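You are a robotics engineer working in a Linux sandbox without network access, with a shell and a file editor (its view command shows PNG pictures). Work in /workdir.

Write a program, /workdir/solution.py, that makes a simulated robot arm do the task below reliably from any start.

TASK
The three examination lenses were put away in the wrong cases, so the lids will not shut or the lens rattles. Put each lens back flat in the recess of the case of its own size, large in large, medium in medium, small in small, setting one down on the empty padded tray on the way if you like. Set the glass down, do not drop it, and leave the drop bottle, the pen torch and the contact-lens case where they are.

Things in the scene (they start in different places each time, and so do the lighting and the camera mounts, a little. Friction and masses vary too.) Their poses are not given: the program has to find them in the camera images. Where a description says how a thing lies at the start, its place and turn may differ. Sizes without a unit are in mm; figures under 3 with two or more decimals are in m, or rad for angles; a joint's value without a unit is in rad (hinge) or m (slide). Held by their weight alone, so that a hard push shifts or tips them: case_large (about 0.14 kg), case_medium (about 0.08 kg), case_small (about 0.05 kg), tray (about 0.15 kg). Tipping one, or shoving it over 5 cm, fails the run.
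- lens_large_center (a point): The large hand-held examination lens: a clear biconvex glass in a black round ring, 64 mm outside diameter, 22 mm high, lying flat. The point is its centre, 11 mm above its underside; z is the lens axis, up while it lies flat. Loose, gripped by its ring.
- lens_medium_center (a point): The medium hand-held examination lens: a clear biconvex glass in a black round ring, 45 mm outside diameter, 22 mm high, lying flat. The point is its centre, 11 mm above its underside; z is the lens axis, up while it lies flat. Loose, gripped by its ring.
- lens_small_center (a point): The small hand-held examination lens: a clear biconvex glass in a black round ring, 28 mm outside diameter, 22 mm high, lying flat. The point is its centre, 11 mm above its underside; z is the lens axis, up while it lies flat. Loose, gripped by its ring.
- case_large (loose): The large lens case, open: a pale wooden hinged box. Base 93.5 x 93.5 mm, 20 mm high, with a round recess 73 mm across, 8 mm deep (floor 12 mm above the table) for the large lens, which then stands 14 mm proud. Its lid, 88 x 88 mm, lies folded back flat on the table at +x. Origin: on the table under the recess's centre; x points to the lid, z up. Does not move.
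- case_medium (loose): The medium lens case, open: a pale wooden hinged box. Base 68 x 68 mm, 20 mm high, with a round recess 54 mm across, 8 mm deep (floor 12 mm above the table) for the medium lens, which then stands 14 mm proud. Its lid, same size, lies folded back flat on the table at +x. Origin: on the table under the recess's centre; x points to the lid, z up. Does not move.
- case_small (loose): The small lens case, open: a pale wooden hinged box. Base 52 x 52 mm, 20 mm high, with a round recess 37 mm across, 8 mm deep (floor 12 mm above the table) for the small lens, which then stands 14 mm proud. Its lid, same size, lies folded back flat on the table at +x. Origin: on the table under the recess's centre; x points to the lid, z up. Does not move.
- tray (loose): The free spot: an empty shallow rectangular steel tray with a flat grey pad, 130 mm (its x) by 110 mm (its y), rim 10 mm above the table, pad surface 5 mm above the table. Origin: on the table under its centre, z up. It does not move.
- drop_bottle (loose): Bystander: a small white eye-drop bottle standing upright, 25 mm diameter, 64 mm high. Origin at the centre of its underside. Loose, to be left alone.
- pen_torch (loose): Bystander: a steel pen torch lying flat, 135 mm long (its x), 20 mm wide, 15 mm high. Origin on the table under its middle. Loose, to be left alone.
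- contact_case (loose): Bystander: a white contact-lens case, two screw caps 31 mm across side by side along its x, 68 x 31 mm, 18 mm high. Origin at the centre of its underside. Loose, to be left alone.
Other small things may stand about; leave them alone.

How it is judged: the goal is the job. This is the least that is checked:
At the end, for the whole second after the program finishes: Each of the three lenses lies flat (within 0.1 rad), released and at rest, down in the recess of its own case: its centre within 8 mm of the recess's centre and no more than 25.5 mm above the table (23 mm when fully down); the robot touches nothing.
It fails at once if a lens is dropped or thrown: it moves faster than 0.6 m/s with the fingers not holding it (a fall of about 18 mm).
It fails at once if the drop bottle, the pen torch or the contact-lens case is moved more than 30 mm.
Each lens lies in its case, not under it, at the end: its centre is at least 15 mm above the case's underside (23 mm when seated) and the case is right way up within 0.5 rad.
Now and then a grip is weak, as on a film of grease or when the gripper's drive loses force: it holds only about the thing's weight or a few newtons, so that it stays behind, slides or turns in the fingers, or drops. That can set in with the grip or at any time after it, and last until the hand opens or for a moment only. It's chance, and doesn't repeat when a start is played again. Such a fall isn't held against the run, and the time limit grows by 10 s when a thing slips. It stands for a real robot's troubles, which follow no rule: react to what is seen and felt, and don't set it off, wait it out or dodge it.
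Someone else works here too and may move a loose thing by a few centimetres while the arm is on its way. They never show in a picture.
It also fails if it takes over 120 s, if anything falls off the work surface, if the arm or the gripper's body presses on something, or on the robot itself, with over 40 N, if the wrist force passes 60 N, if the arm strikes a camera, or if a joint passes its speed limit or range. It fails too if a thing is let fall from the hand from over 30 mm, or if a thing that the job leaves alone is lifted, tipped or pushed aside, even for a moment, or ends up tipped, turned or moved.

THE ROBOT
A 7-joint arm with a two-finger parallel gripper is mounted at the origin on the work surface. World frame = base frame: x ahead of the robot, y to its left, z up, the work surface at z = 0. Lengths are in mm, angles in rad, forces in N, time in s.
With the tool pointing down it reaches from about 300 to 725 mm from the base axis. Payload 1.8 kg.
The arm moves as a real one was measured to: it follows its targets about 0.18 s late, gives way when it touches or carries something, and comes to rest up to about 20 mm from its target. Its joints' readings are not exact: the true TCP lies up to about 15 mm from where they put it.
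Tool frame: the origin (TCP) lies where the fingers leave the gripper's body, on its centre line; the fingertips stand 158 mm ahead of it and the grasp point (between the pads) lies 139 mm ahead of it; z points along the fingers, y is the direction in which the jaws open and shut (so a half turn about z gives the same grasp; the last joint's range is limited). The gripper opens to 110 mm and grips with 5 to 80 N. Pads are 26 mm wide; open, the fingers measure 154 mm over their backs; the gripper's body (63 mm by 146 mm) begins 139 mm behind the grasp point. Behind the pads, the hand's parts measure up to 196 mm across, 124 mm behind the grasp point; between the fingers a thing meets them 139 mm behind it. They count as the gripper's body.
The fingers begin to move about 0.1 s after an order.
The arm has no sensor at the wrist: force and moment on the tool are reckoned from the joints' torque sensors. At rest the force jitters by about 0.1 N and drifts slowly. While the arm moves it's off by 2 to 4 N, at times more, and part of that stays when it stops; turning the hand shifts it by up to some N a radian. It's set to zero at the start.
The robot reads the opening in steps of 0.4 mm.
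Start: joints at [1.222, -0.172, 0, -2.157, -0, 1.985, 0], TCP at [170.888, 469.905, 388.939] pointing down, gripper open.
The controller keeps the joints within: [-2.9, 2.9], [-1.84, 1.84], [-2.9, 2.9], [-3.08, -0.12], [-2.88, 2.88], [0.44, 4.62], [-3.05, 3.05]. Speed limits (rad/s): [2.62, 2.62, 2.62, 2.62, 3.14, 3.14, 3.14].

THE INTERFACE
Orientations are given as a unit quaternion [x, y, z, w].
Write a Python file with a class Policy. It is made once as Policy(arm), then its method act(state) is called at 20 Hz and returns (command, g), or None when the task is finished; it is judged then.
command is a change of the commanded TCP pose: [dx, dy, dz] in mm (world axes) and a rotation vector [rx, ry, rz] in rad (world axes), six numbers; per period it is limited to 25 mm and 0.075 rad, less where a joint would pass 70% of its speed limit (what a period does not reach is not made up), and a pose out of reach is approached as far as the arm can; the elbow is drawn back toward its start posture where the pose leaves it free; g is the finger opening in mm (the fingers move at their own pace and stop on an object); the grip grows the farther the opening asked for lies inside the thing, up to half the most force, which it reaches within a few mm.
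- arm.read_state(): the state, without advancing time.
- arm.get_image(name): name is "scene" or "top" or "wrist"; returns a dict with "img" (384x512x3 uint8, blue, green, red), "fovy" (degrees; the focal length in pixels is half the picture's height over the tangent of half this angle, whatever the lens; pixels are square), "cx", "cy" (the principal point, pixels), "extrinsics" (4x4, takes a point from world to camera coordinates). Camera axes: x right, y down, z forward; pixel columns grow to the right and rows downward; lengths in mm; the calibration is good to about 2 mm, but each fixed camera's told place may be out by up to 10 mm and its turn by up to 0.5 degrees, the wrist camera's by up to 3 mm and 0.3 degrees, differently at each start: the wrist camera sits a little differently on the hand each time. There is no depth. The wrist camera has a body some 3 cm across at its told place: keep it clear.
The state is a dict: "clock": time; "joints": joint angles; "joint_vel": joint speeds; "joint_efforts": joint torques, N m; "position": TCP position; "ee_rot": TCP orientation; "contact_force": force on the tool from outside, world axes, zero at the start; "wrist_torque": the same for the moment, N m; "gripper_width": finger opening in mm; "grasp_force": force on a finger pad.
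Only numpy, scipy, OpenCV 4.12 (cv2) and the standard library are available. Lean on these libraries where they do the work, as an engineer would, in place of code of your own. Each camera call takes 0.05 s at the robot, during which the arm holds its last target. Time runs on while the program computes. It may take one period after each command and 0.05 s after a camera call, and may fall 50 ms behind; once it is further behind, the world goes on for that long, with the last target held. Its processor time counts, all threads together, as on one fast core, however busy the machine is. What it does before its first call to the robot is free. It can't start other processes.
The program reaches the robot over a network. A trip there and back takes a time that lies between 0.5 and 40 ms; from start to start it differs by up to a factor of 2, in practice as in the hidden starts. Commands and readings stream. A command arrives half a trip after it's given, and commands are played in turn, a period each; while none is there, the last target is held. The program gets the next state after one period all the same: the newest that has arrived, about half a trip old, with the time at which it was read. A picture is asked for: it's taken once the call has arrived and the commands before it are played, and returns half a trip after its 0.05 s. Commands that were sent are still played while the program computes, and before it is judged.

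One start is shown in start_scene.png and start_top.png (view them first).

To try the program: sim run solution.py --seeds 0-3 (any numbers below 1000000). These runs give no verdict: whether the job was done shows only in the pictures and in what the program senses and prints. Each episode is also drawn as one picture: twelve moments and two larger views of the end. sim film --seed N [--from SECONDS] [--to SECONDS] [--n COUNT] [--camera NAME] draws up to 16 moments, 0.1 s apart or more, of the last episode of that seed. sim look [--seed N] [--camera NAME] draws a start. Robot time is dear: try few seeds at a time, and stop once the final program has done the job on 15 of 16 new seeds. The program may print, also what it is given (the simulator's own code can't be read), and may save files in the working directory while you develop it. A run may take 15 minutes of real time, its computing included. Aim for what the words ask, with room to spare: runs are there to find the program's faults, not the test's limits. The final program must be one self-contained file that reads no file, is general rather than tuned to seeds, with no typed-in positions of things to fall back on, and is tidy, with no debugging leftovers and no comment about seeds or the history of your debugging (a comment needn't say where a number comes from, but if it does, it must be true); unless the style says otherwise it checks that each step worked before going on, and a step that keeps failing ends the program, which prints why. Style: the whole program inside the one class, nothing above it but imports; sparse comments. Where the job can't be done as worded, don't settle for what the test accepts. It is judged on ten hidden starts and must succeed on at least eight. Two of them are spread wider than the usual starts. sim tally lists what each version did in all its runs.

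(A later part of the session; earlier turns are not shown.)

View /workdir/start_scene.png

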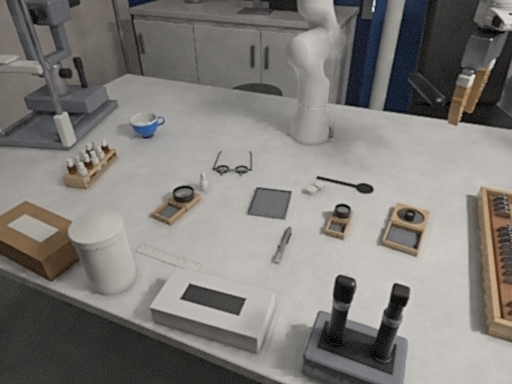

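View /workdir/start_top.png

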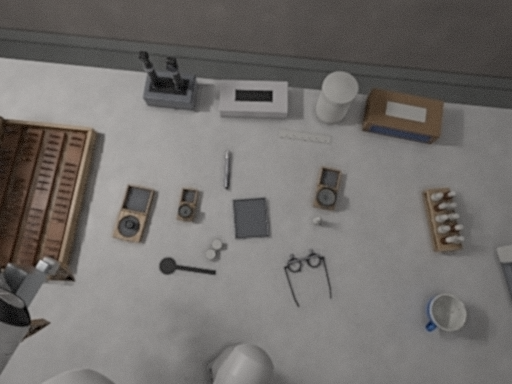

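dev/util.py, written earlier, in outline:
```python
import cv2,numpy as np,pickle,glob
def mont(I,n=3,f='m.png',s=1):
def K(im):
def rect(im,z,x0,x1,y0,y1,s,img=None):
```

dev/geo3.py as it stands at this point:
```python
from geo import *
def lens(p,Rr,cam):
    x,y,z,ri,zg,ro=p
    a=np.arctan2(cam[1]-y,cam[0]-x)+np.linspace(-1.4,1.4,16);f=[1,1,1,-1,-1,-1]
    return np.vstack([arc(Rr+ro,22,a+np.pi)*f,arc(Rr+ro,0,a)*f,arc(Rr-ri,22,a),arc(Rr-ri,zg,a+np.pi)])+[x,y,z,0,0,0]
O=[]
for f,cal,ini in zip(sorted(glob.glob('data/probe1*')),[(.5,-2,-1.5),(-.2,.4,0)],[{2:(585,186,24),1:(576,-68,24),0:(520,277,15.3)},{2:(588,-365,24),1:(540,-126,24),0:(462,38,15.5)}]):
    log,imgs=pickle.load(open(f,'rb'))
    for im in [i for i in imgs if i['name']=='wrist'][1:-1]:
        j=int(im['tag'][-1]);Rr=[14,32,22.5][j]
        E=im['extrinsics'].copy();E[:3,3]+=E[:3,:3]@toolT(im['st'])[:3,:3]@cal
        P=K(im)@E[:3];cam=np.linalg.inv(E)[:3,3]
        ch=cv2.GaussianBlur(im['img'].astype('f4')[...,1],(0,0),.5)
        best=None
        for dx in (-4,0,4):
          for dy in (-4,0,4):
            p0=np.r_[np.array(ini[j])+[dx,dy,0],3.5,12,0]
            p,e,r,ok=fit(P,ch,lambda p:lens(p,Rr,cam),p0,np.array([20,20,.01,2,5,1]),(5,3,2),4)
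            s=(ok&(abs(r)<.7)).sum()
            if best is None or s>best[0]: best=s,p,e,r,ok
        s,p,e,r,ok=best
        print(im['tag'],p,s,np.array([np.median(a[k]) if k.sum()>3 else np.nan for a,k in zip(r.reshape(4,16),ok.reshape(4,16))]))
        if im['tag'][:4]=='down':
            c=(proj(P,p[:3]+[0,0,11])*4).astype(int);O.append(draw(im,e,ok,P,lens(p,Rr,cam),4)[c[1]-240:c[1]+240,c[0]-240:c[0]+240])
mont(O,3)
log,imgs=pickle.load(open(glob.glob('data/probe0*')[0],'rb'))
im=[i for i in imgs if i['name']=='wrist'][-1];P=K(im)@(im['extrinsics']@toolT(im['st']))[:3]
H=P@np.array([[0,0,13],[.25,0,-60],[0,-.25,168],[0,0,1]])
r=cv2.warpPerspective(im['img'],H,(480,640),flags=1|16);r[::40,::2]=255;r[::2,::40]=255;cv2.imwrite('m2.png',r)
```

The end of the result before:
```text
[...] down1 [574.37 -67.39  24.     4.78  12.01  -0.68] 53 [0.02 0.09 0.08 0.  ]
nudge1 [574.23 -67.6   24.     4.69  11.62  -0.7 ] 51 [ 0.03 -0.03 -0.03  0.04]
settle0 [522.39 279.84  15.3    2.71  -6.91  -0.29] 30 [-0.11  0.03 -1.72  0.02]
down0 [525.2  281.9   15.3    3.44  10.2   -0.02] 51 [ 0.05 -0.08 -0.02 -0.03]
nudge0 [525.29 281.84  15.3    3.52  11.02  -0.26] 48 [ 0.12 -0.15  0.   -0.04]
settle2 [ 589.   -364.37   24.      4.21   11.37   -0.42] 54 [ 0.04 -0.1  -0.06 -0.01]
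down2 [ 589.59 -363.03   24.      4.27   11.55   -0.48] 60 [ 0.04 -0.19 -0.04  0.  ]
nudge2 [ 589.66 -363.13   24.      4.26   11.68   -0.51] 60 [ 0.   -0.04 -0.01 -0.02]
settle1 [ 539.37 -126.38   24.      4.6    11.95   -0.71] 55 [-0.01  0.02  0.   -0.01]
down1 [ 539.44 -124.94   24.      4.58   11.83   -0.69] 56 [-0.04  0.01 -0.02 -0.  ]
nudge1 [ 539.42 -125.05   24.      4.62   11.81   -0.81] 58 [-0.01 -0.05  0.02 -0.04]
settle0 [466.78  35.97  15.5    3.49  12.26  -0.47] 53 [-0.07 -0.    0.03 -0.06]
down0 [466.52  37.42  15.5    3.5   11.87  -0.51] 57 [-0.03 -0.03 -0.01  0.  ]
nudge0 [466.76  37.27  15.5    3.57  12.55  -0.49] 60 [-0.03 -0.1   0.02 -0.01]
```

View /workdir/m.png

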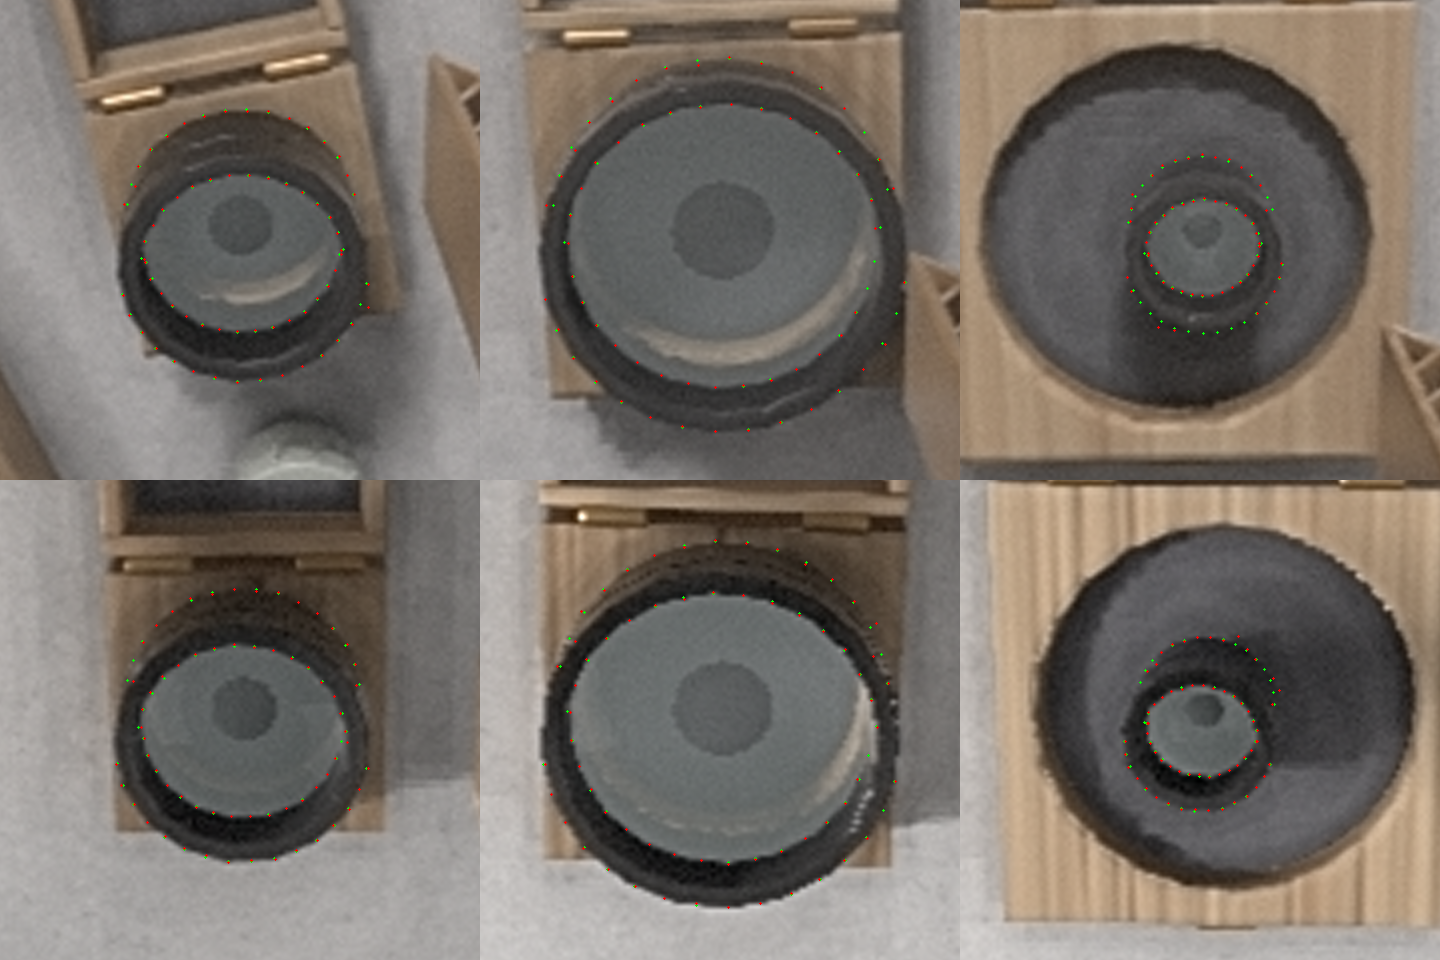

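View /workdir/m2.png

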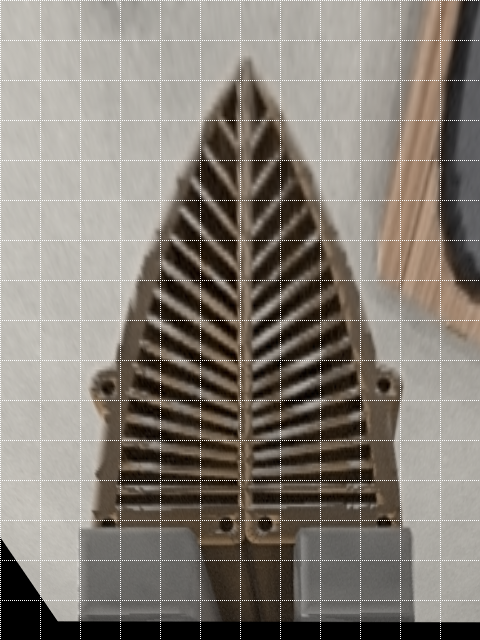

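```bash
cd /workdir; cat > solution.py <<'E'
from collections import deque
from types import SimpleNamespace

import cv2
import numpy as np
from scipy.optimize import least_squares
from scipy.spatial.transform import Rotation


class Policy:
    """Puts each examination lens into the case of its own size.

    Lens i belongs in case i. A case or the tray is (x, y, table height, yaw); a lens is the centre
    of its underside and the tilt of its axis. All of it is kept in the frame of the joint
    readings and measured anew with the wrist camera just before it is needed.
    """

    NAMES = ("large", "medium", "small")
    LENS_RADIUS = (32.0, 22.5, 14.0)
    GLASS_RADIUS = (27.4, 18.1, 10.5)
    RECESS_RADIUS = (36.5, 27.0, 18.5)
    CASE_SIDE = (88.0, 68.0, 52.0)
    LENS_HEIGHT, GLASS_HEIGHT = 22.0, 11.6
    CASE_HEIGHT, RECESS_FLOOR, HINGE_GAP, LID_WALL, LID_FLOOR = 20.0, 12.0, 2.0, 4.0, 4.0
    TRAY_HALF, TRAY_PAD, TRAY_RIM = (65.0, 55.0), 5.0, 10.0

    TIP = np.array([0.0, 0.0, 158.0])
    GRIP_HEIGHT = 12.0  # fingertips above the underside of the lens
    JAW_MARGIN = 9.0
    TRAVEL_HEIGHT, SEARCH_HEIGHT = 100.0, 160.0
    PERIOD = 0.05
    ATTEMPTS = 5
    LINKS = ((0, 333, 0), (0, 0, -1), (0, 316, 1), (82.5, 0, 1), (-82.5, 384, -1), (0, 0, 1), (88, 0, 1))
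    JOINT_SLACK = np.array([0.004, 0.010, 0.004, 0.012, 0.006, 0.008, 0.008])

    class Failed(Exception):
        """The job cannot go on."""

    class Retry(Exception):
        """This try at moving a lens did not work."""

    def __init__(self, arm):
        self.arm = arm
        self.state = None
        self.script = self.job()
        self.cases = [None] * 3
        self.lenses = [None] * 3
        self.tray = None
        self.held = None
        self.opening = 110.0
        self.camera_shift = np.zeros(3)

    def act(self, state):
        self.state = state
        try:
            return next(self.script, None)
        except self.Failed as reason:
            print(f"Stopped: {reason}")
            return None

    # The job

    def job(self):
        self.start_servo()
        self.calibrate_wrist()
        self.survey_from_top()
        unchecked = {0, 1, 2}
        failures = [0, 0, 0]
        while unchecked:
            yield from self.inspect_cases(unchecked)
            unchecked = set()
            while not all(self.is_home(i) for i in range(3)):
                i, to_tray = self.next_move()
                try:
                    yield from self.pick(i)
                    yield from self.place(i, to_tray)
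                except self.Retry as reason:
                    print(f"{self.state['clock']:.1f} s, {self.NAMES[i]} lens: {reason}")
                    failures[i] += 1
                    if self.held is not None:
                        # A falling lens may have struck one that was already home.
                        unchecked = {j for j in range(3) if self.is_home(j)}
                        yield from self.recover(i)
                    if failures[i] >= self.ATTEMPTS:
                        yield from self.rise()
                        raise self.Failed(f"the {self.NAMES[i]} lens failed {failures[i]} times, last: {reason}")
        yield from self.rise()
        print(f"All three lenses are in their cases after {self.state['clock']:.1f} s.")

    def inspect_cases(self, which):
        """Measures these cases and the lenses in them."""
        for j in sorted(which, key=lambda j: -self.cases[j][1]):
            for height in (self.TRAVEL_HEIGHT, self.SEARCH_HEIGHT):
                yield from self.travel(self.cases[j][:2], self.upright(self.cases[j][3]), height)
                view = self.look()
                if self.measure_case(view, j):
                    break
            else:
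                raise self.Failed(f"the {self.NAMES[j]} case is not where the top camera saw it")
            expected = [i for i in range(3) if self.lenses[i] is None or self.is_home(i) and i == j]
            found = {i: self.find_lens(view, i, self.cases[j], 30) for i in expected}
            found = {i: lens for i, lens in found.items() if lens is not None}
            if self.is_home(j):
                self.lenses[j] = None
            if found:
                i = max(found, key=lambda i: found[i].score)
                self.lenses[i] = found[i]
        for i in range(3):
            if self.lenses[i] is None:
                yield from self.search(i, self.pose()[0])

    def is_home(self, i):
        lens, case = self.lenses[i], self.cases[i]
        return (lens is not None and lens.flat and self.distance(lens.base, case) < 6
                and lens.base[2] - case[2] < self.RECESS_FLOOR + 3)

    def next_move(self):
        """The lens to move now, and whether it has to wait on the tray."""
        def blocks(i, j):
            reach = self.LENS_RADIUS[i] + self.RECESS_RADIUS[j] + 12
            return i != j and not self.is_home(i) and self.distance(self.lenses[i].base, self.cases[j]) < reach

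        astray = [i for i in range(3) if not self.is_home(i)]
        astray.sort(key=lambda i: self.distance(self.lenses[i].base, self.goal))
        for j in astray:
            if not any(blocks(i, j) for i in astray):
                return j, False
        return next(i for i in astray if any(blocks(i, j) for j in astray)), True

    def pick(self, i):
        self.opening = 2 * (self.LENS_RADIUS[i] + self.JAW_MARGIN)
        lens = self.lenses[i]
        turn = self.choose_grip(i)
        yield from self.travel(lens.base[:2], turn)
        for _ in range(self.ATTEMPTS):
            if not self.measure_lens(self.look(), i, 70):
                yield from self.search(i, lens.base)
                raise self.Retry("it had moved")
            lens = self.lenses[i]
            grip = lens.base + self.GRIP_HEIGHT * lens.axis
            turn = self.choose_grip(i)
            aligned = self.distance(grip, self.pose()[0]) < 12 and (turn * self.turn.inv()).magnitude() < 0.25
            if not aligned:
                yield from self.travel(grip[:2], turn)
            elif self.pose()[0][2] > grip[2] + 45:
                yield from self.lower(grip + [0, 0, 32], turn, 70)
            else:
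                break
        else:
            raise self.Retry("the hand could not be lined up with it")
        yield from self.lower(grip, turn, 28, gate=grip[2] + 15, tolerance=3.0)
        if self.pose()[0][2] > grip[2] + 3.5:
            raise self.Retry("the fingers met something on the way down")
        diameter = 2 * self.LENS_RADIUS[i]
        yield from self.move_fingers(diameter - 10)
        if abs(self.state["gripper_width"] - diameter) > 3.5:
            width = self.state["gripper_width"]
            yield from self.move_fingers(diameter + 2 * self.JAW_MARGIN)
            raise self.Retry(f"the fingers closed to {width:.1f} mm")
        self.held = i
        self.lenses[i] = None
        self.grip_depth = np.clip((self.pose()[0] - lens.base) @ lens.axis, 8, 16)

    def place(self, i, to_tray):
        """Sets the held lens down on the tray or in its case, and sees where it came to lie."""
        floor = self.TRAY_PAD if to_tray else self.RECESS_FLOOR
        for attempt in range(3):
            tip, turn = yield from self.line_up(i, to_tray, floor)
            touched = yield from self.lower(tip - [0, 0, 14], turn, 22, gate=tip[2] + 13, tolerance=1.5)
            if not touched:
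                raise self.Failed(f"the {self.NAMES[i]} lens met nothing where it should have come to rest")
            if self.pose()[0][2] < tip[2] + 4.5:
                break
        self.held = None
        self.goal = self.goal + [0, 0, 3]
        yield from self.move_fingers(2 * (self.LENS_RADIUS[i] + self.JAW_MARGIN))
        spot = self.pose()[0]
        yield from self.rise()
        yield from self.wait(0.3)
        self.lenses[i] = self.make_lens(np.r_[spot[:2], spot[2] - self.GRIP_HEIGHT, 0, 0])
        if not self.measure_lens(self.look(), i, 40):
            yield from self.search(i, spot)
        if not to_tray and not self.is_home(i):
            raise self.Retry("it did not go down into the recess")

    def line_up(self, i, to_tray, floor):
        """Brings the held lens close above its spot; returns the hand pose that would seat it."""
        site = self.tray if to_tray else self.cases[i]
        yield from self.travel(site[:2], self.upright(site[3]))
        for _ in range(2 * self.ATTEMPTS):
            view = self.look()
            offset, axis = self.measure_held(view, i)
            if not (self.measure_tray(view) if to_tray else self.measure_case(view, i)):
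                yield from self.travel(site[:2], self.upright(site[3]), self.SEARCH_HEIGHT)
                continue
            site = self.tray if to_tray else self.cases[i]
            turn = self.upright(site[3]) * Rotation.align_vectors([[0, 0, -1]], [axis])[0]
            tip = site[:3] + [0, 0, floor] - turn.apply(offset)
            aligned = self.distance(tip, self.pose()[0]) < 12 and (turn * self.turn.inv()).magnitude() < 0.25
            if not aligned:
                yield from self.travel(tip[:2], turn)
            elif self.pose()[0][2] > tip[2] + 45:
                yield from self.lower(tip + [0, 0, 34], turn, 70)
            elif self.pose()[0][2] < tip[2] + 20:
                yield from self.rise()
            else:
                return tip, turn
        raise self.Failed(f"could not line the {self.NAMES[i]} lens up with its spot")

    def recover(self, i):
        """After a lens has left the fingers: lets go, gets clear and finds it again."""
        self.held = None
        spot = self.pose()[0]
        self.goal = spot
        yield from self.move_fingers(2 * (self.LENS_RADIUS[i] + self.JAW_MARGIN))
        yield from self.search(i, spot)

    def search(self, i, near):
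        """Looks for lens i from above, in widening steps around a point."""
        self.lenses[i] = None
        for dx, dy in ((0, 0), (-110, 0), (-40, 200), (-40, -200), (110, 0), (-40, 400), (-40, -400)):
            spot = near[:2] + [dx, dy]
            yield from self.travel(spot, self.upright(0), self.SEARCH_HEIGHT)
            view = self.look()
            for j in range(3):
                if self.distance(self.cases[j], self.goal) < 130:
                    self.measure_case(view, j)
            self.lenses[i] = self.find_lens(view, i, self.goal, 170)
            if self.lenses[i] is not None:
                return
        raise self.Failed(f"the {self.NAMES[i]} lens is nowhere to be seen lying on its face")

    def choose_grip(self, i):
        """The hand orientation, square to the lens, that keeps the fingertips clear of everything else."""
        lens = self.lenses[i]
        site = min(self.cases + [self.tray], key=lambda site: self.distance(site, lens.base))
        usual = np.clip(site[3], -0.6, 0.6)
        lean = Rotation.align_vectors([lens.axis], [[0, 0, 1]])[0]
        across, out = np.meshgrid(np.linspace(-16, 16, 7), np.arange(3, 30, 3))
        up = self.GRIP_HEIGHT + 1.5 * np.maximum(out - self.JAW_MARGIN - 5, 0)
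        finger = np.stack([across, self.LENS_RADIUS[i] + out, up], -1).reshape(-1, 3)
        fingers = np.vstack([finger, finger * [1, -1, 1]])

        def cost(yaw):
            points = lens.base + (lean * Rotation.from_euler("z", yaw)).apply(fingers)
            surface, bare = self.surface(points)
            total = np.maximum(surface + 2.5 - points[:, 2], 0).mean() + 0.03 * abs(yaw - usual)
            if bare.any() and lens.base[2] - site[2] < self.TRAY_PAD - 2:
                total += (self.sample(lens.clutter, self.project(lens.camera, points))[:, 0] * bare).mean()
            return total

        yaws = usual + np.arange(-8, 9) * np.pi / 16
        return lean * self.upright(min(yaws[abs(yaws) < 1.7], key=cost), 1.7)

    # What lies where

    @staticmethod
    def distance(a, b):
        return np.hypot(a[0] - b[0], a[1] - b[1])

    @staticmethod
    def to_local(site, points):
        return Rotation.from_euler("z", -site[3]).apply(points - site[:3])

    def surface(self, points):
        """Height of the table, cases and tray under each point, and where that is the bare table."""
        table = min(self.cases, key=lambda case: self.distance(case, points.mean(0)))[2]
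        height = np.zeros(len(points))
        inside = (np.abs(self.to_local(self.tray, points)[:, :2]) - self.TRAY_HALF).max(1)
        height[inside < 0] = self.TRAY_RIM
        height[inside < -4] = self.TRAY_PAD
        for case, side, recess in zip(self.cases, self.CASE_SIDE, self.RECESS_RADIUS):
            x, y, _ = self.to_local(case, points).T
            in_lid = np.maximum(abs(x - side - self.HINGE_GAP), abs(y)) - side / 2
            height[(np.maximum(abs(x), abs(y)) < side / 2) | (in_lid < 0)] = self.CASE_HEIGHT
            height[np.hypot(x, y) < recess] = self.RECESS_FLOOR
            height[in_lid < -self.LID_WALL] = self.LID_FLOOR
        return table + height, height == 0

    def survey_from_top(self):
        view = self.look("top")
        centre, reach = np.array([520.0, 0, 0, 0]), (240, 520)
        yaws = np.arange(-1.2, 1.21, 0.1)
        for j in range(3):
            self.cases[j] = self.match_case(view, j, centre, reach, yaws)
            if self.cases[j] is None:
                raise self.Failed(f"the top camera does not show the {self.NAMES[j]} case")
        self.tray = self.match_tray(view, centre, reach, np.arange(-1.6, 1.61, 0.1))
        if self.tray is None:
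            raise self.Failed("the top camera does not show the tray")

    def measure_tray(self, view):
        table = min(self.cases, key=lambda case: self.distance(case, self.tray))[2]
        guess = np.r_[self.tray[:2], table, self.tray[3]]
        tray = self.match_tray(view, guess, (80, 80), guess[3] + np.arange(-0.5, 0.51, 0.1))
        if tray is not None:
            self.tray = tray
        return tray is not None

    def measure_case(self, view, j):
        case = self.match_case(view, j, self.cases[j], (75, 75), self.cases[j][3] + np.arange(-0.48, 0.5, 0.08))
        if case is None:
            return False
        outline = self.case_outline(j, self.to_local(case, view.eye))

        def model(p):
            return self.transform(outline, Rotation.from_euler("z", p[3]), p[:3])

        case, agree = self.fit_edges(view, view.warmth, model, case, (20, 20, 15, 0.3), (8, 4, 2), 0.018)
        if agree.sum() < 36 or abs(case[2]) > 25:
            return False
        # A lens lying in the case goes where the case goes.
        for lens in self.lenses:
            if lens is not None and self.distance(lens.base, self.cases[j]) < self.RECESS_RADIUS[j]:
                lens.base = lens.base + case[:3] - self.cases[j][:3]
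        self.cases[j] = case
        return True

    def measure_lens(self, view, i, reach):
        """Updates lens i and what it lies on."""
        for j in range(3):
            if self.distance(self.cases[j], self.lenses[i].base) < 1.2 * self.CASE_SIDE[j]:
                self.measure_case(view, j)
        if self.distance(self.tray, self.lenses[i].base) < 100:
            self.measure_tray(view)
        lens = self.find_lens(view, i, self.lenses[i].base, reach)
        if lens is not None:
            self.lenses[i] = lens
        return lens is not None

    def measure_held(self, view, i):
        """Offset from the fingertips and axis of the held lens, in tool axes; hides it in the view."""
        tip = view.position + view.turn.apply(self.TIP)
        offset, axis = np.array([0, 0, self.grip_depth]), np.array([0, 0, -1.0])
        shifts = np.array([[x, 0, z] for x in np.arange(-12.0, 13) for z in (-4, 0, 4, 8)])
        bases = tip + view.turn.apply(offset + shifts)
        tilt = self.tilt_of(view.turn.apply(axis))
        start = np.r_[bases[self.ring_scores(view, i, bases, tilt).argmax()], tilt]
        lens = self.fit_lens(view, i, start)
        if lens.score > 0.4:
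            seen = view.turn.inv().apply(lens.base - tip)
            if (view.turn.inv().apply(lens.axis) @ axis) < np.cos(0.08):
                offset, axis = seen, view.turn.inv().apply(lens.axis)
            elif abs(seen[2] - offset[2]) > 4:
                offset = seen
            else:
                eye = view.turn.inv().apply(view.eye - tip)
                middle = seen + axis * 15
                offset = eye + (middle - eye) * (offset[2] - 15 - eye[2]) / (middle[2] - eye[2]) - axis * 15
        ring = self.lens_outline(i, np.r_[tip + view.turn.apply(offset), self.tilt_of(view.turn.apply(axis))], view.eye)
        self.hide(view, ring[:, :3])
        return offset, axis

    # Lenses in a picture

    @staticmethod
    def tilt_of(axis):
        return Rotation.align_vectors([axis], [[0, 0, 1]])[0].as_rotvec()[:2]

    @staticmethod
    def make_lens(p, score=0.0):
        axis = Rotation.from_rotvec([p[3], p[4], 0]).apply([0, 0, 1])
        return SimpleNamespace(base=np.array(p[:3]), axis=axis, flat=False, score=score)

    def lens_outline(self, i, p, eye):
        """The edges of the black ring that the eye can see; the lighter side is on their left."""
        lean = Rotation.from_rotvec([p[3], p[4], 0])
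        towards = lean.inv().apply(eye - p[:3])
        near = np.arctan2(towards[1], towards[0]) + np.linspace(-1.45, 1.45, 16)
        far, outer, inner = near + np.pi, self.LENS_RADIUS[i] - 0.55, self.GLASS_RADIUS[i]
        edges = np.vstack([self.arc(outer, self.LENS_HEIGHT, far, -1), self.arc(outer, 0, near, -1),
                           self.arc(inner, self.LENS_HEIGHT, near, 1), self.arc(inner, self.GLASS_HEIGHT, far, 1)])
        return self.transform(edges, lean, p[:3])

    def ring_scores(self, view, i, bases, tilt=(0, 0)):
        """For each trial position, how much of the ring is darker than what lies beside it."""
        middle = bases.mean(0)
        edges = self.lens_outline(i, np.r_[middle, tilt], view.eye)
        left = 1.4 * np.cross(self.make_lens(np.r_[middle, tilt]).axis, edges[:, 3:])
        points = (bases - middle)[:, None].astype(np.float32) + edges[:, :3].astype(np.float32)
        light, dark = (self.project(view.camera, points + side) for side in (left, -left))
        contrast = np.clip((self.sample(view.log_green, light) - self.sample(view.log_green, dark)) / 0.3, -0.5, 1)
        seen = self.sample(view.visible, dark) * np.repeat([0.7, 1.3], 32)
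        return (contrast * seen).sum(1) / np.maximum(seen.sum(1), 44)

    def fit_lens(self, view, i, start, spread=(10, 10, 8, 0.4, 0.4)):
        def model(p):
            return self.lens_outline(i, p, view.eye)

        p, agree = self.fit_edges(view, view.green, model, start, spread, (4, 2.5, 1.5), 0.025)
        lens = self.make_lens(p, self.ring_scores(view, i, p[None, :3], p[3:])[0])
        lens.score *= min(1.0, agree.sum() / 36)
        return lens

    def find_lens(self, view, i, near, reach):
        table = min(self.cases, key=lambda case: self.distance(case, near))[2]
        steps = np.arange(-20.0, 21, 2)
        patch = np.stack(np.meshgrid(steps, steps, [0.0]), -1).reshape(-1, 3)
        tiles = np.arange(-np.ceil((reach - 21) / 42), np.ceil((reach - 21) / 42) + 1) * 42
        trials = []
        for x in tiles:
            for y in tiles:
                for height in (3, 16):
                    bases = patch + [near[0] + x, near[1] + y, table + height]
                    scores = self.ring_scores(view, i, bases)
                    trials.append((scores.max(), bases[scores.argmax()]))
        trials.sort(key=lambda trial: -trial[0])
        others = [lens for k, lens in enumerate(self.lenses) if k != i and lens is not None]
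        fits = [self.fit_lens(view, i, np.r_[base, 0, 0]) for _, base in trials[:3]]
        fits = [lens for lens in fits if all(np.linalg.norm(lens.base - other.base) > 15 for other in others)]
        lens = max(fits, key=lambda lens: lens.score, default=None)
        if lens is None or lens.score < 0.55:
            return None
        rim = self.arc(self.LENS_RADIUS[i] - 2, 0, np.linspace(0, 2 * np.pi, 24), 1)[:, :3]
        middle = lens.base + 15 * lens.axis
        # Distance is poorly seen, so a level lens is moved along the line of sight onto what carries it.
        for height in table + np.array([0, self.TRAY_PAD, self.LID_FLOOR, self.RECESS_FLOOR, self.CASE_HEIGHT]):
            base = view.eye + (middle - view.eye) * (height + 15 - view.eye[2]) / (middle[2] - view.eye[2]) - [0, 0, 15]
            carried = abs(self.surface(base + rim)[0].max() - height) < 0.5
            if carried and lens.axis[2] > np.cos(0.09) and abs(height - lens.base[2]) < 7:
                lens.base, lens.axis, lens.flat = base, np.array([0, 0, 1.0]), True
                break
        lens.camera = view.camera
        lens.clutter = self.clutter(view, self.lens_outline(i, np.r_[lens.base, self.tilt_of(lens.axis)], view.eye))
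        return lens

    def clutter(self, view, ring):
        """Where the picture has sharp edges other than the ring's and the fingers'."""
        edges = cv2.Canny(np.clip(view.green * 150, 0, 255).astype(np.uint8), 30, 60) * (view.visible > 0.5)
        hull = cv2.convexHull(self.project(view.camera, ring[:, :3]).astype(np.int32))
        cv2.fillConvexPoly(edges, hull, 0)
        cv2.polylines(edges, [hull], True, 0, 7)
        return np.minimum(cv2.GaussianBlur(edges.astype(np.float32) / 255, (0, 0), 4) * 8, 1)

    # Cases and tray in a picture

    def case_outline(self, j, eye):
        """The outline of the wood as seen from the eye, in case axes; the wood is on its left."""
        half = self.CASE_SIDE[j] / 2
        end = 3 * half + self.HINGE_GAP
        # Where a side wall shows, its foot is the outline.
        front, right, back, left = (0 if shows else self.CASE_HEIGHT
                                    for shows in (eye[0] < -half, eye[1] < -half, eye[0] > end, eye[1] > half))
        near = np.arctan2(eye[1], eye[0]) + np.linspace(-1.4, 1.4, 18)
        return np.vstack([self.line([-half, half - 3, front], [-half, 3 - half, front], 18),
                          self.line([3 - half, -half, right], [end - 3, -half, right], 30),
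                          self.line([end, 3 - half, back], [end, half - 3, back], 18),
                          self.line([end - 3, half, left], [3 - half, half, left], 30),
                          self.arc(self.RECESS_RADIUS[j] + 0.3, self.CASE_HEIGHT, near, -1)])

    def match_case(self, view, j, guess, reach, yaws):
        side, half = self.CASE_SIDE[j], self.CASE_SIDE[j] / 2
        wood = view.wood * view.visible
        for k in range(j if view.fixed else 0):
            corners = self.case_outline(k, np.zeros(3))
            corners = self.transform(corners, Rotation.from_euler("z", self.cases[k][3]), self.cases[k][:3])
            cv2.fillConvexPoly(wood, cv2.convexHull(self.project(view.camera, corners[:, :3]).astype(np.int32)), 0)

        def pattern(x, y):
            outside = np.maximum(abs(x - half - self.HINGE_GAP / 2) - side - self.HINGE_GAP / 2, abs(y) - half)
            in_lid = np.maximum(abs(x - side - self.HINGE_GAP), abs(y)) - half
            in_recess = np.hypot(x, y) - self.RECESS_RADIUS[j]
            solid = (outside < 0) & (in_lid > -5) & (in_recess > 0)
            around = (outside > 2) & (outside < 9)
            hollow = (in_lid < -10) | (in_recess < -3)
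            return solid / solid.sum() - 0.7 * around / around.sum() - 0.7 * hollow / hollow.sum()

        score, case = self.match(view, wood, pattern, 1.6 * side + 18, self.CASE_HEIGHT, guess, reach, yaws, cv2.TM_CCORR)
        return case if score > 0.25 else None

    def match_tray(self, view, guess, reach, yaws):
        def pattern(x, y):
            outside = np.maximum(abs(x) - self.TRAY_HALF[0], abs(y) - self.TRAY_HALF[1])
            pad, around = (outside < -3) & (outside > -25), (outside > 2) & (outside < 12)
            return pad / pad.sum() - around / around.sum()

        dark = (np.clip((0.97 - view.green) / 0.25, 0, 1) * (1 - view.wood) - view.wood) * view.visible
        score, tray = self.match(view, dark, pattern, 105, self.TRAY_PAD, guess, reach, yaws, cv2.TM_CCORR)
        return tray if score > 0.25 else None

    def match(self, view, channel, pattern, radius, height, guess, reach, yaws, method):
        """Best score and pose of a flat pattern, in the picture laid out on the plane at this height."""
        cell = 2.5
        margin = int(radius / cell)
        nx, ny = (int(r / cell) for r in reach)
        corner = guess[:2] - cell * np.array([nx + margin, ny + margin])
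        plane = np.array([[cell, 0, corner[0]], [0, cell, corner[1]], [0, 0, guess[2] + height], [0, 0, 1]])
        size = (2 * (nx + margin) + 1, 2 * (ny + margin) + 1)
        if not view.fixed:
            channel = cv2.GaussianBlur(channel, (0, 0), 1.3)
        flat = cv2.warpPerspective(channel, view.camera @ plane, size, flags=cv2.INTER_LINEAR | cv2.WARP_INVERSE_MAP)
        x, y = np.meshgrid(*[np.arange(-margin, margin + 1) * cell] * 2)
        results = []
        for yaw in yaws:
            c, s = np.cos(yaw), np.sin(yaw)
            template = pattern(c * x + s * y, c * y - s * x).astype(np.float32)
            _, score, _, at = cv2.minMaxLoc(cv2.matchTemplate(flat, template, method))
            results.append((score, np.r_[corner + cell * (np.array(at) + margin), guess[2], yaw]))
        return max(results, key=lambda result: result[0])

    # Pictures and edge fitting

    def look(self, name="wrist"):
        shot = self.arm.get_image(name)
        image = shot["img"].astype(np.float32)
        rows, columns = image.shape[:2]
        blue, green, red = cv2.split(image / np.median(image[rows // 4:3 * rows // 4:4, ::4], (0, 1)).astype(np.float32))
        view = SimpleNamespace(fixed=name != "wrist", visible=np.zeros((rows, columns), np.float32))
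        view.visible[3:-3, 3:-3] = 1
        view.green = cv2.GaussianBlur(green, (0, 0), 0.5)
        view.log_green = np.log(view.green + 0.05)
        view.blue = cv2.GaussianBlur(blue, (0, 0), 0.6)
        view.warmth = cv2.GaussianBlur(red - blue, (0, 0), 0.7)
        view.wood = np.clip((view.warmth / (red + blue + 0.2) - 0.02) / 0.08, 0, 1)
        extrinsics = np.array(shot["extrinsics"], float)
        if not view.fixed:
            tool = np.linalg.inv(extrinsics) @ self.mount
            view.position, view.turn = tool[:3, 3], Rotation.from_matrix(tool[:3, :3])
            extrinsics[:3, 3] += self.mount[:3, :3] @ self.camera_shift
        focal = rows / 2 / np.tan(np.radians(shot["fovy"]) / 2)
        view.camera = np.array([[focal, 0, shot["cx"]], [0, focal, shot["cy"]], [0, 0, 1]]) @ extrinsics[:3]
        view.eye = np.linalg.inv(extrinsics)[:3, 3]
        if not view.fixed:
            half = self.state["gripper_width"] / 2
            finger = np.array([[x, half + y, z] for x in (-13, 13)
                               for y, z in ((0, 158), (2, 158), (22, 118), (41, 76), (43, 20), (0, 20))])
            for side in (1, -1):
                self.hide(view, view.position + view.turn.apply(finger * [1, side, 1]))
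        return view

    def hide(self, view, points):
        hull = cv2.convexHull(self.project(view.camera, points).round().astype(np.int32))
        cv2.fillConvexPoly(view.visible, hull, 0)
        cv2.polylines(view.visible, [hull], True, 0, 5)

    def calibrate_wrist(self):
        """Corrects the wrist camera's told place by where it sees the open fingers."""
        tool = np.eye(4)
        tool[:3, :3], tool[:3, 3] = Rotation.from_quat(self.state["ee_rot"]).as_matrix(), self.state["position"]
        self.mount = self.arm.get_image("wrist")["extrinsics"] @ tool
        view = self.look()
        view.visible[:] = 1
        half = self.state["gripper_width"] / 2
        edges = np.vstack([self.line([-10, -half, 158], [10, -half, 158], 12),
                           self.line([-13, -half, 100], [-13, -half, 153], 20),
                           self.line([10, half, 158], [-10, half, 158], 12),
                           self.line([-13, half, 153], [-13, half, 100], 20)])

        def model(shift):
            return self.transform(edges, view.turn, view.position + view.turn.apply(shift))

        shift, agree = self.fit_edges(view, -view.blue, model, np.zeros(3), (2, 2, 2), (7, 4, 2), 0.02)
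        if agree.sum() > 36 and np.linalg.norm(shift) < 5:
            self.camera_shift = shift

    def fit_edges(self, view, channel, model, start, spread, reaches, least_step):
        """Fits a model's edges to the falls in a channel; returns the parameters and which points agree."""
        p = np.array(start, float)
        for reach in reaches:
            edges = model(p)
            pixels = self.project(view.camera, edges[:, :3])
            along = self.project(view.camera, edges[:, :3] + 0.1 * edges[:, 3:]) - pixels
            normal = along[:, ::-1] * [-1, 1] / np.linalg.norm(along, axis=1, keepdims=True)
            offsets = np.arange(-reach - 1, reach + 1.1, 0.5)
            profile = self.sample(channel, pixels[:, None] + normal[:, None] * offsets[:, None], cv2.INTER_CUBIC)
            fall = profile[:, :-2] - profile[:, 2:]
            peak = fall[:, 1:-1].argmax(1) + 1
            a, b, c = (fall[np.arange(len(peak)), peak + k] for k in (-1, 0, 1))
            found = pixels + normal * (offsets[peak + 1] + 0.25 * (a - c) / np.minimum(a - 2 * b + c, -1e-6))[:, None]
            usable = (b > least_step) & (b >= np.maximum(a, c)) & (self.sample(view.visible, found)[:, 0] > 0.99)

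            def misses(q):
                return ((self.project(view.camera, model(q)[:, :3]) - found) * normal).sum(1)

            p = least_squares(lambda q: np.r_[misses(q)[usable], (q - start) / spread], p, x_scale=spread,
                              loss="cauchy", f_scale=max(reach / 6, 0.4), max_nfev=12, ftol=1e-4).x
        return p, usable & (abs(misses(p)) < 0.9)

    @staticmethod
    def project(camera, points):
        rays = points @ camera[:, :3].T + camera[:, 3]
        return rays[..., :2] / rays[..., 2:]

    @staticmethod
    def sample(channel, pixels, method=cv2.INTER_LINEAR):
        return cv2.remap(channel, pixels.reshape(len(pixels), -1, 2).astype(np.float32), None, method)

    @staticmethod
    def line(a, b, count):
        """Edge points, each a row of position and direction."""
        direction = np.subtract(b, a) / np.linalg.norm(np.subtract(b, a))
        return np.c_[np.linspace(a, b, count), np.tile(direction, (count, 1))]

    @staticmethod
    def arc(radius, height, angles, sense):
        c, s = np.cos(angles), np.sin(angles)
        return np.stack([radius * c, radius * s, np.full_like(c, height), -sense * s, sense * c, np.zeros_like(c)], 1)

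    @staticmethod
    def transform(edges, turn, origin):
        matrix = turn.as_matrix().T
        return np.hstack([edges[:, :3] @ matrix + origin, edges[:, 3:] @ matrix])

    # Motion

    @staticmethod
    def upright(yaw, limit=0.6):
        return Rotation.from_euler("xz", [np.pi, np.clip(yaw, -limit, limit)])

    def pose(self):
        """Position of the fingertips and orientation of the hand."""
        turn = Rotation.from_quat(self.state["ee_rot"])
        return self.state["position"] + turn.apply(self.TIP), turn

    def start_servo(self):
        self.goal, self.turn = self.pose()
        self.sent = np.array(self.state["position"], float), self.turn
        self.trim = np.zeros(6)
        self.trail = deque([(self.goal, self.turn)], maxlen=5)

    def jacobian(self, point):
        frame, columns = np.eye(4), []
        for (a, d, twist), angle in zip(self.LINKS, self.state["joints"]):
            c, s, ct = np.cos(angle), np.sin(angle), 1 - abs(twist)
            frame = frame @ [[c, -s, 0, a], [s * ct, c * ct, -twist, -twist * d],
                             [s * twist, c * twist, ct, ct * d], [0, 0, 0, 1]]
            columns.append(np.r_[np.cross(frame[:3, 2], point - frame[:3, 3]), frame[:3, 2]])
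        return np.array(columns).T

    def step(self, gain=0.0):
        """One command towards the goal: integral action on all but the height, plus a push against joint friction."""
        if self.held is not None and self.state["gripper_width"] < 2 * self.LENS_RADIUS[self.held] - 5:
            raise self.Retry("it slipped out of the fingers")
        tip, turn = self.pose()
        self.trail.append((self.goal, self.turn))
        late, now = (np.r_[p - tip, (r * turn.inv()).as_rotvec()] for p, r in (self.trail[0], self.trail[-1]))
        limit = np.array([15, 15, 0, 0.05, 0.05, 0.05])
        self.trim = np.clip(self.trim + gain * late, -limit, limit)
        jacobian = self.jacobian(tip)
        offset = self.trim + jacobian @ (self.JOINT_SLACK * np.tanh(np.linalg.pinv(jacobian) @ now / 0.008))
        wanted = Rotation.from_rotvec(offset[3:]) * self.turn
        shift = self.goal + offset[:3] - wanted.apply(self.TIP) - self.sent[0]
        spin = (wanted * self.sent[1].inv()).as_rotvec()
        shift, spin = shift / max(1, np.linalg.norm(shift) / 24), spin / max(1, np.linalg.norm(spin) / 0.07)
        self.sent = self.sent[0] + shift, Rotation.from_rotvec(spin) * self.sent[1]
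        return np.r_[shift, spin], self.opening

    def wait(self, seconds, gain=0.0):
        for _ in range(round(seconds / self.PERIOD)):
            yield self.step(gain)

    def glide(self, goal, turn, speed):
        start, first = self.goal, self.turn
        spin = (turn * first.inv()).as_rotvec()
        length = np.linalg.norm(goal - start)
        seconds = max(1.5 * length / speed, 1.5 * np.linalg.norm(spin), 0.075 * np.sqrt(length), 0.2)
        for u in np.linspace(0, 1, int(seconds / self.PERIOD) + 2)[1:]:
            share = u * u * (3 - 2 * u)
            self.goal, self.turn = start + share * (goal - start), Rotation.from_rotvec(share * spin) * first
            yield self.step()

    def rise(self):
        if self.goal[2] < self.TRAVEL_HEIGHT - 10:
            yield from self.glide(np.r_[self.goal[:2], self.TRAVEL_HEIGHT], self.turn, 150)

    def travel(self, spot, turn, height=TRAVEL_HEIGHT):
        yield from self.rise()
        radius = np.hypot(*spot)
        yield from self.glide(np.r_[spot * np.clip(radius, 320, 760) / radius, height], turn, 360)
        yield from self.wait(0.2)
        yield from self.wait(0.3, 0.1)

    def lower(self, goal, turn, speed, gate=-np.inf, tolerance=0.0):
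        """Lowers the fingertips to the goal, or until they touch, which it returns.

        At the gate height it waits until they are within the tolerance of the goal sideways.
        """
        heights, forces = deque(maxlen=4), deque(maxlen=20)
        waited = 0.0
        for _ in range(round(10 / self.PERIOD)):
            tip = self.pose()[0]
            heights.append(tip[2])
            forces.append(self.state["contact_force"][2])
            push = forces[-1] - np.percentile(forces, 25)
            stalled = len(heights) == 4 and heights[1] - tip[2] < 0.5
            if push > 8 or stalled and (push > 3 or tip[2] - self.goal[2] > 20):
                return True
            if tip[2] < goal[2] + 0.8:
                yield from self.wait(0.15, 0.1)
                return False
            rate = np.clip(2.5 * (tip[2] - goal[2]), 7 if speed < 50 else 25, speed)
            if gate < tip[2] < gate + 6 and self.distance(tip, goal) > tolerance and waited < 2.5:
                rate, waited = 2.0, waited + self.PERIOD
            sideways = goal[:2] - self.goal[:2]
            self.goal = self.goal + np.r_[sideways / max(1, np.hypot(*sideways) / 2), -rate * self.PERIOD]
            spin = (turn * self.turn.inv()).as_rotvec()
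            self.turn = Rotation.from_rotvec(spin / max(1, np.linalg.norm(spin) / 0.025)) * self.turn
            yield self.step(0.1)
        raise self.Failed("the arm does not follow its way down")

    def move_fingers(self, opening):
        self.opening = opening
        widths = deque(maxlen=4)
        for count in range(40):
            yield self.step()
            widths.append(self.state["gripper_width"])
            if count > 6 and np.ptp(widths) < 0.5:
                return
E
cat > dev/off.py <<'E'
import sys;sys.path.insert(0,'dev');sys.path.insert(0,'.')
from util import *
import time
from solution import Policy
from scipy.spatial.transform import Rotation as R
np.set_printoptions(suppress=True,precision=2,linewidth=170)
class Arm:
    def get_image(s,n): return s.im
def mk():
    a=Arm();p=Policy(a)
    def use(im): a.im=im;p.state=im['st']
    p.use=use
    m=p.match
    def match(*a,**k):
        r=m(*a,**k);p.scores.append(round(r[0],2));return r
    p.scores=[];p.match=match
    return p
def tiltof(l): return np.arccos(min(1,l.axis[2]))
E
cat > dev/t1.py <<'E'
from off import *
log,imgs=pickle.load(open(glob.glob('data/probe0*')[0],'rb'))
O=[]
for f in sorted(glob.glob('pics/look_*'),key=lambda s:int(s[10:-4])):
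    if f[10:-4] in '56': continue
    p=mk();im=dict(imgs[0]);im['img']=cv2.imread(f);p.use(im);t=time.time()
    try:p.survey_from_top()
    except Exception as e: print(e);continue
    print(f,p.scores,round(time.time()-t,2));v=p.look('top');b=im['img'].copy()
    for j in range(3):
        for u in p.project(v.camera,p.transform(p.case_outline(j,np.zeros(3)),R.from_euler('z',p.cases[j][3]),p.cases[j][:3])[:,:3]): b[int(u[1]+.5),int(u[0]+.5)]=[(0,0,255),(0,255,0),(255,0,0)][j]
    cv2.circle(b,tuple(p.project(v.camera,p.tray[:3]).astype(int)),3,(0,255,255));O.append(b[110:270,80:430])
mont(O,4,s=1.25)
for f in sorted(glob.glob('data/probe1*')):
    log,imgs=pickle.load(open(f,'rb'));p=mk();p.use(imgs[1]);p.calibrate_wrist();print(p.camera_shift);p.use(imgs[0]);p.survey_from_top()
    for im in imgs[3:]:
        j=int(im['tag'][-1]) if im['tag']!='touch' else 0
        p.use(im);t=time.time();v=p.look();p.scores=[];ok=p.measure_case(v,j);t1=time.time()
        L=[p.find_lens(v,i,p.cases[j],30) for i in range(3)]
        print(im['tag'],ok,p.scores,p.cases[j],[(i,l.base,round(l.score,2),l.flat) for i,l in enumerate(L) if l],round(t1-t,2),round(time.time()-t1,2))
E
python3 dev/t1.py
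```

View /workdir/m.png

```text
pics/look_1.png [0.62, 0.46, 0.46, 0.81] 0.39
pics/look_2.png [0.63, 0.45, 0.46, 0.77] 0.26
pics/look_3.png [0.62, 0.5, 0.42, 0.91] 0.3
pics/look_4.png [0.65, 0.44, 0.47, 0.6] 0.29
pics/look_7.png [0.63, 0.41, 0.38, 0.88] 0.28
pics/look_8.png [0.64, 0.48, 0.52, 0.75] 0.3
pics/look_9.png [0.63, 0.27, 0.38, 0.67] 0.26
pics/look_10.png [0.66, 0.53, 0.54, 0.75] 0.26
pics/look_11.png [0.65, 0.44, 0.41, 0.59] 0.29
pics/look_12.png [0.67, 0.43, 0.39, 0.85] 0.3
pics/look_13.png [0.64, 0.39, 0.4, 0.76] 0.3
pics/look_14.png [0.62, 0.5, 0.5, 0.85] 0.31
pics/look_15.png [0.66, 0.46, 0.44, 0.82] 0.31
pics/look_16.png [0.61, 0.37, 0.38, 0.8] 0.27
pics/look_17.png [0.64, 0.45, 0.51, 0.73] 0.25
pics/look_18.png [0.59, 0.29, 0.35, 0.86] 0.35
pics/look_19.png [0.67, 0.47, 0.46, 0.85] 0.35
pics/look_20.png [0.63, 0.37, 0.3, 0.87] 0.35
pics/look_21.png [0.63, 0.37, 0.33, 0.89] 0.35
pics/look_22.png [0.62, 0.4, 0.47, 0.77] 0.36
pics/look_23.png [0.57, 0.45, 0.41, 0.9] 0.35
pics/look_24.png [0.64, 0.42, 0.28, 0.86] 0.35
pics/look_25.png [0.64, 0.42, 0.47, 0.82] 0.35
pics/look_26.png [0.62, 0.41, 0.49, 0.9] 0.29
[ 0.49 -2.15 -1.14]
settle2 True [0.65] [587.99 184.95   6.17   0.01] [(1, array([587.5 , 186.2 ,  26.17]), np.float64(0.97), True)] 0.04 0.42
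down2 True [0.64] [587.16 186.02   4.56   0.02] [(1, array([586.61, 187.3 ,  24.56]), np.float64(0.98), True)] 0.03 0.49
nudge2 True [0.59] [587.2  186.14   4.34   0.01] [(1, array([586.57, 187.25,  24.34]), np.float64(0.96), True)] 0.04 0.47
settle1 True [0.61] [575.92 -68.75   5.41  -0.05] [(0, array([574.52, -68.8 ,  25.41]), np.float64(0.94), True)] 0.04 0.51
down1 True [0.62] [575.76 -67.53   4.36  -0.05] [(0, array([574.3 , -67.53,  24.36]), np.float64(0.94), True)] 0.04 0.51
nudge1 True [0.62] [575.69 -67.65   4.24  -0.05] [(0, array([574.23, -67.65,  24.24]), np.float64(0.95), True)] 0.04 0.5
settle0 True [0.89] [525.26 285.96   5.3    0.22] [(2, array([526.6 , 280.95,  17.3 ]), np.float64(0.73), True)] 0.05 0.47
down0 True [0.77] [523.74 286.68   4.44   0.22] [(0, array([530.39, 287.83,  31.75]), np.float64(0.59), False), (2, array([525.68, 281.79,  16.44]), np.float64(0.75), True)] 0.05 0.47
nudge0 True [0.76] [523.75 286.53   3.93   0.22] [(2, array([525.5 , 281.7 ,  15.93]), np.float64(0.76), True)] 0.05 0.5
touch True [0.65] [523.11 286.89   4.29   0.22] [(2, array([525.23, 282.08,  16.29]), np.float64(0.73), True)] 0.05 0.47
[-0.16  0.35  0.28]
settle2 False [0.36] [ 650.  -362.5    0.     1.2] [(1, array([ 589.46, -364.93,   26.33]), np.float64(0.95), False)] 0.04 0.45
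down2 False [0.35] [ 650.  -362.5    0.     1.2] [(1, array([ 589.87, -363.37,   25.42]), np.float64(0.96), False)] 0.03 0.47
nudge2 False [0.36] [ 650.  -362.5    0.     1.2] [(1, array([ 589.75, -363.6 ,   25.07]), np.float64(0.98), False)] 0.04 0.48
settle1 True [0.63] [ 540.46 -126.32    5.77   -0.23] [(0, array([ 539.77, -126.48,   25.77]), np.float64(0.96), True)] 0.03 0.42
down1 True [0.62] [ 540.23 -124.83    4.74   -0.23] [(0, array([ 539.55, -124.95,   24.74]), np.float64(0.96), True)] 0.04 0.44
nudge1 True [0.64] [ 540.25 -124.98    4.47   -0.23] [(0, array([ 539.47, -125.05,   24.47]), np.float64(0.95), True)] 0.04 0.42
settle0 True [0.91] [467.23  30.75   5.44  -0.21] [(2, array([467.1 ,  35.77,  17.44]), np.float64(0.93), True)] 0.04 0.47
down0 True [0.87] [467.01  32.05   5.23  -0.21] [(2, array([466.92,  37.18,  17.23]), np.float64(0.97), True)] 0.04 0.46
nudge0 True [0.82] [466.93  32.09   4.44  -0.21] [(0, array([470.93,  29.57,  24.99]), np.float64(0.62), False), (2, array([466.84,  37.13,  16.44]), np.float64(0.98), True)] 0.04 0.48
touch True [0.72] [468.12  33.59   4.04  -0.22] [(2, array([468.02,  38.8 ,  16.04]), np.float64(0.97), True)] 0.04 0.49
```

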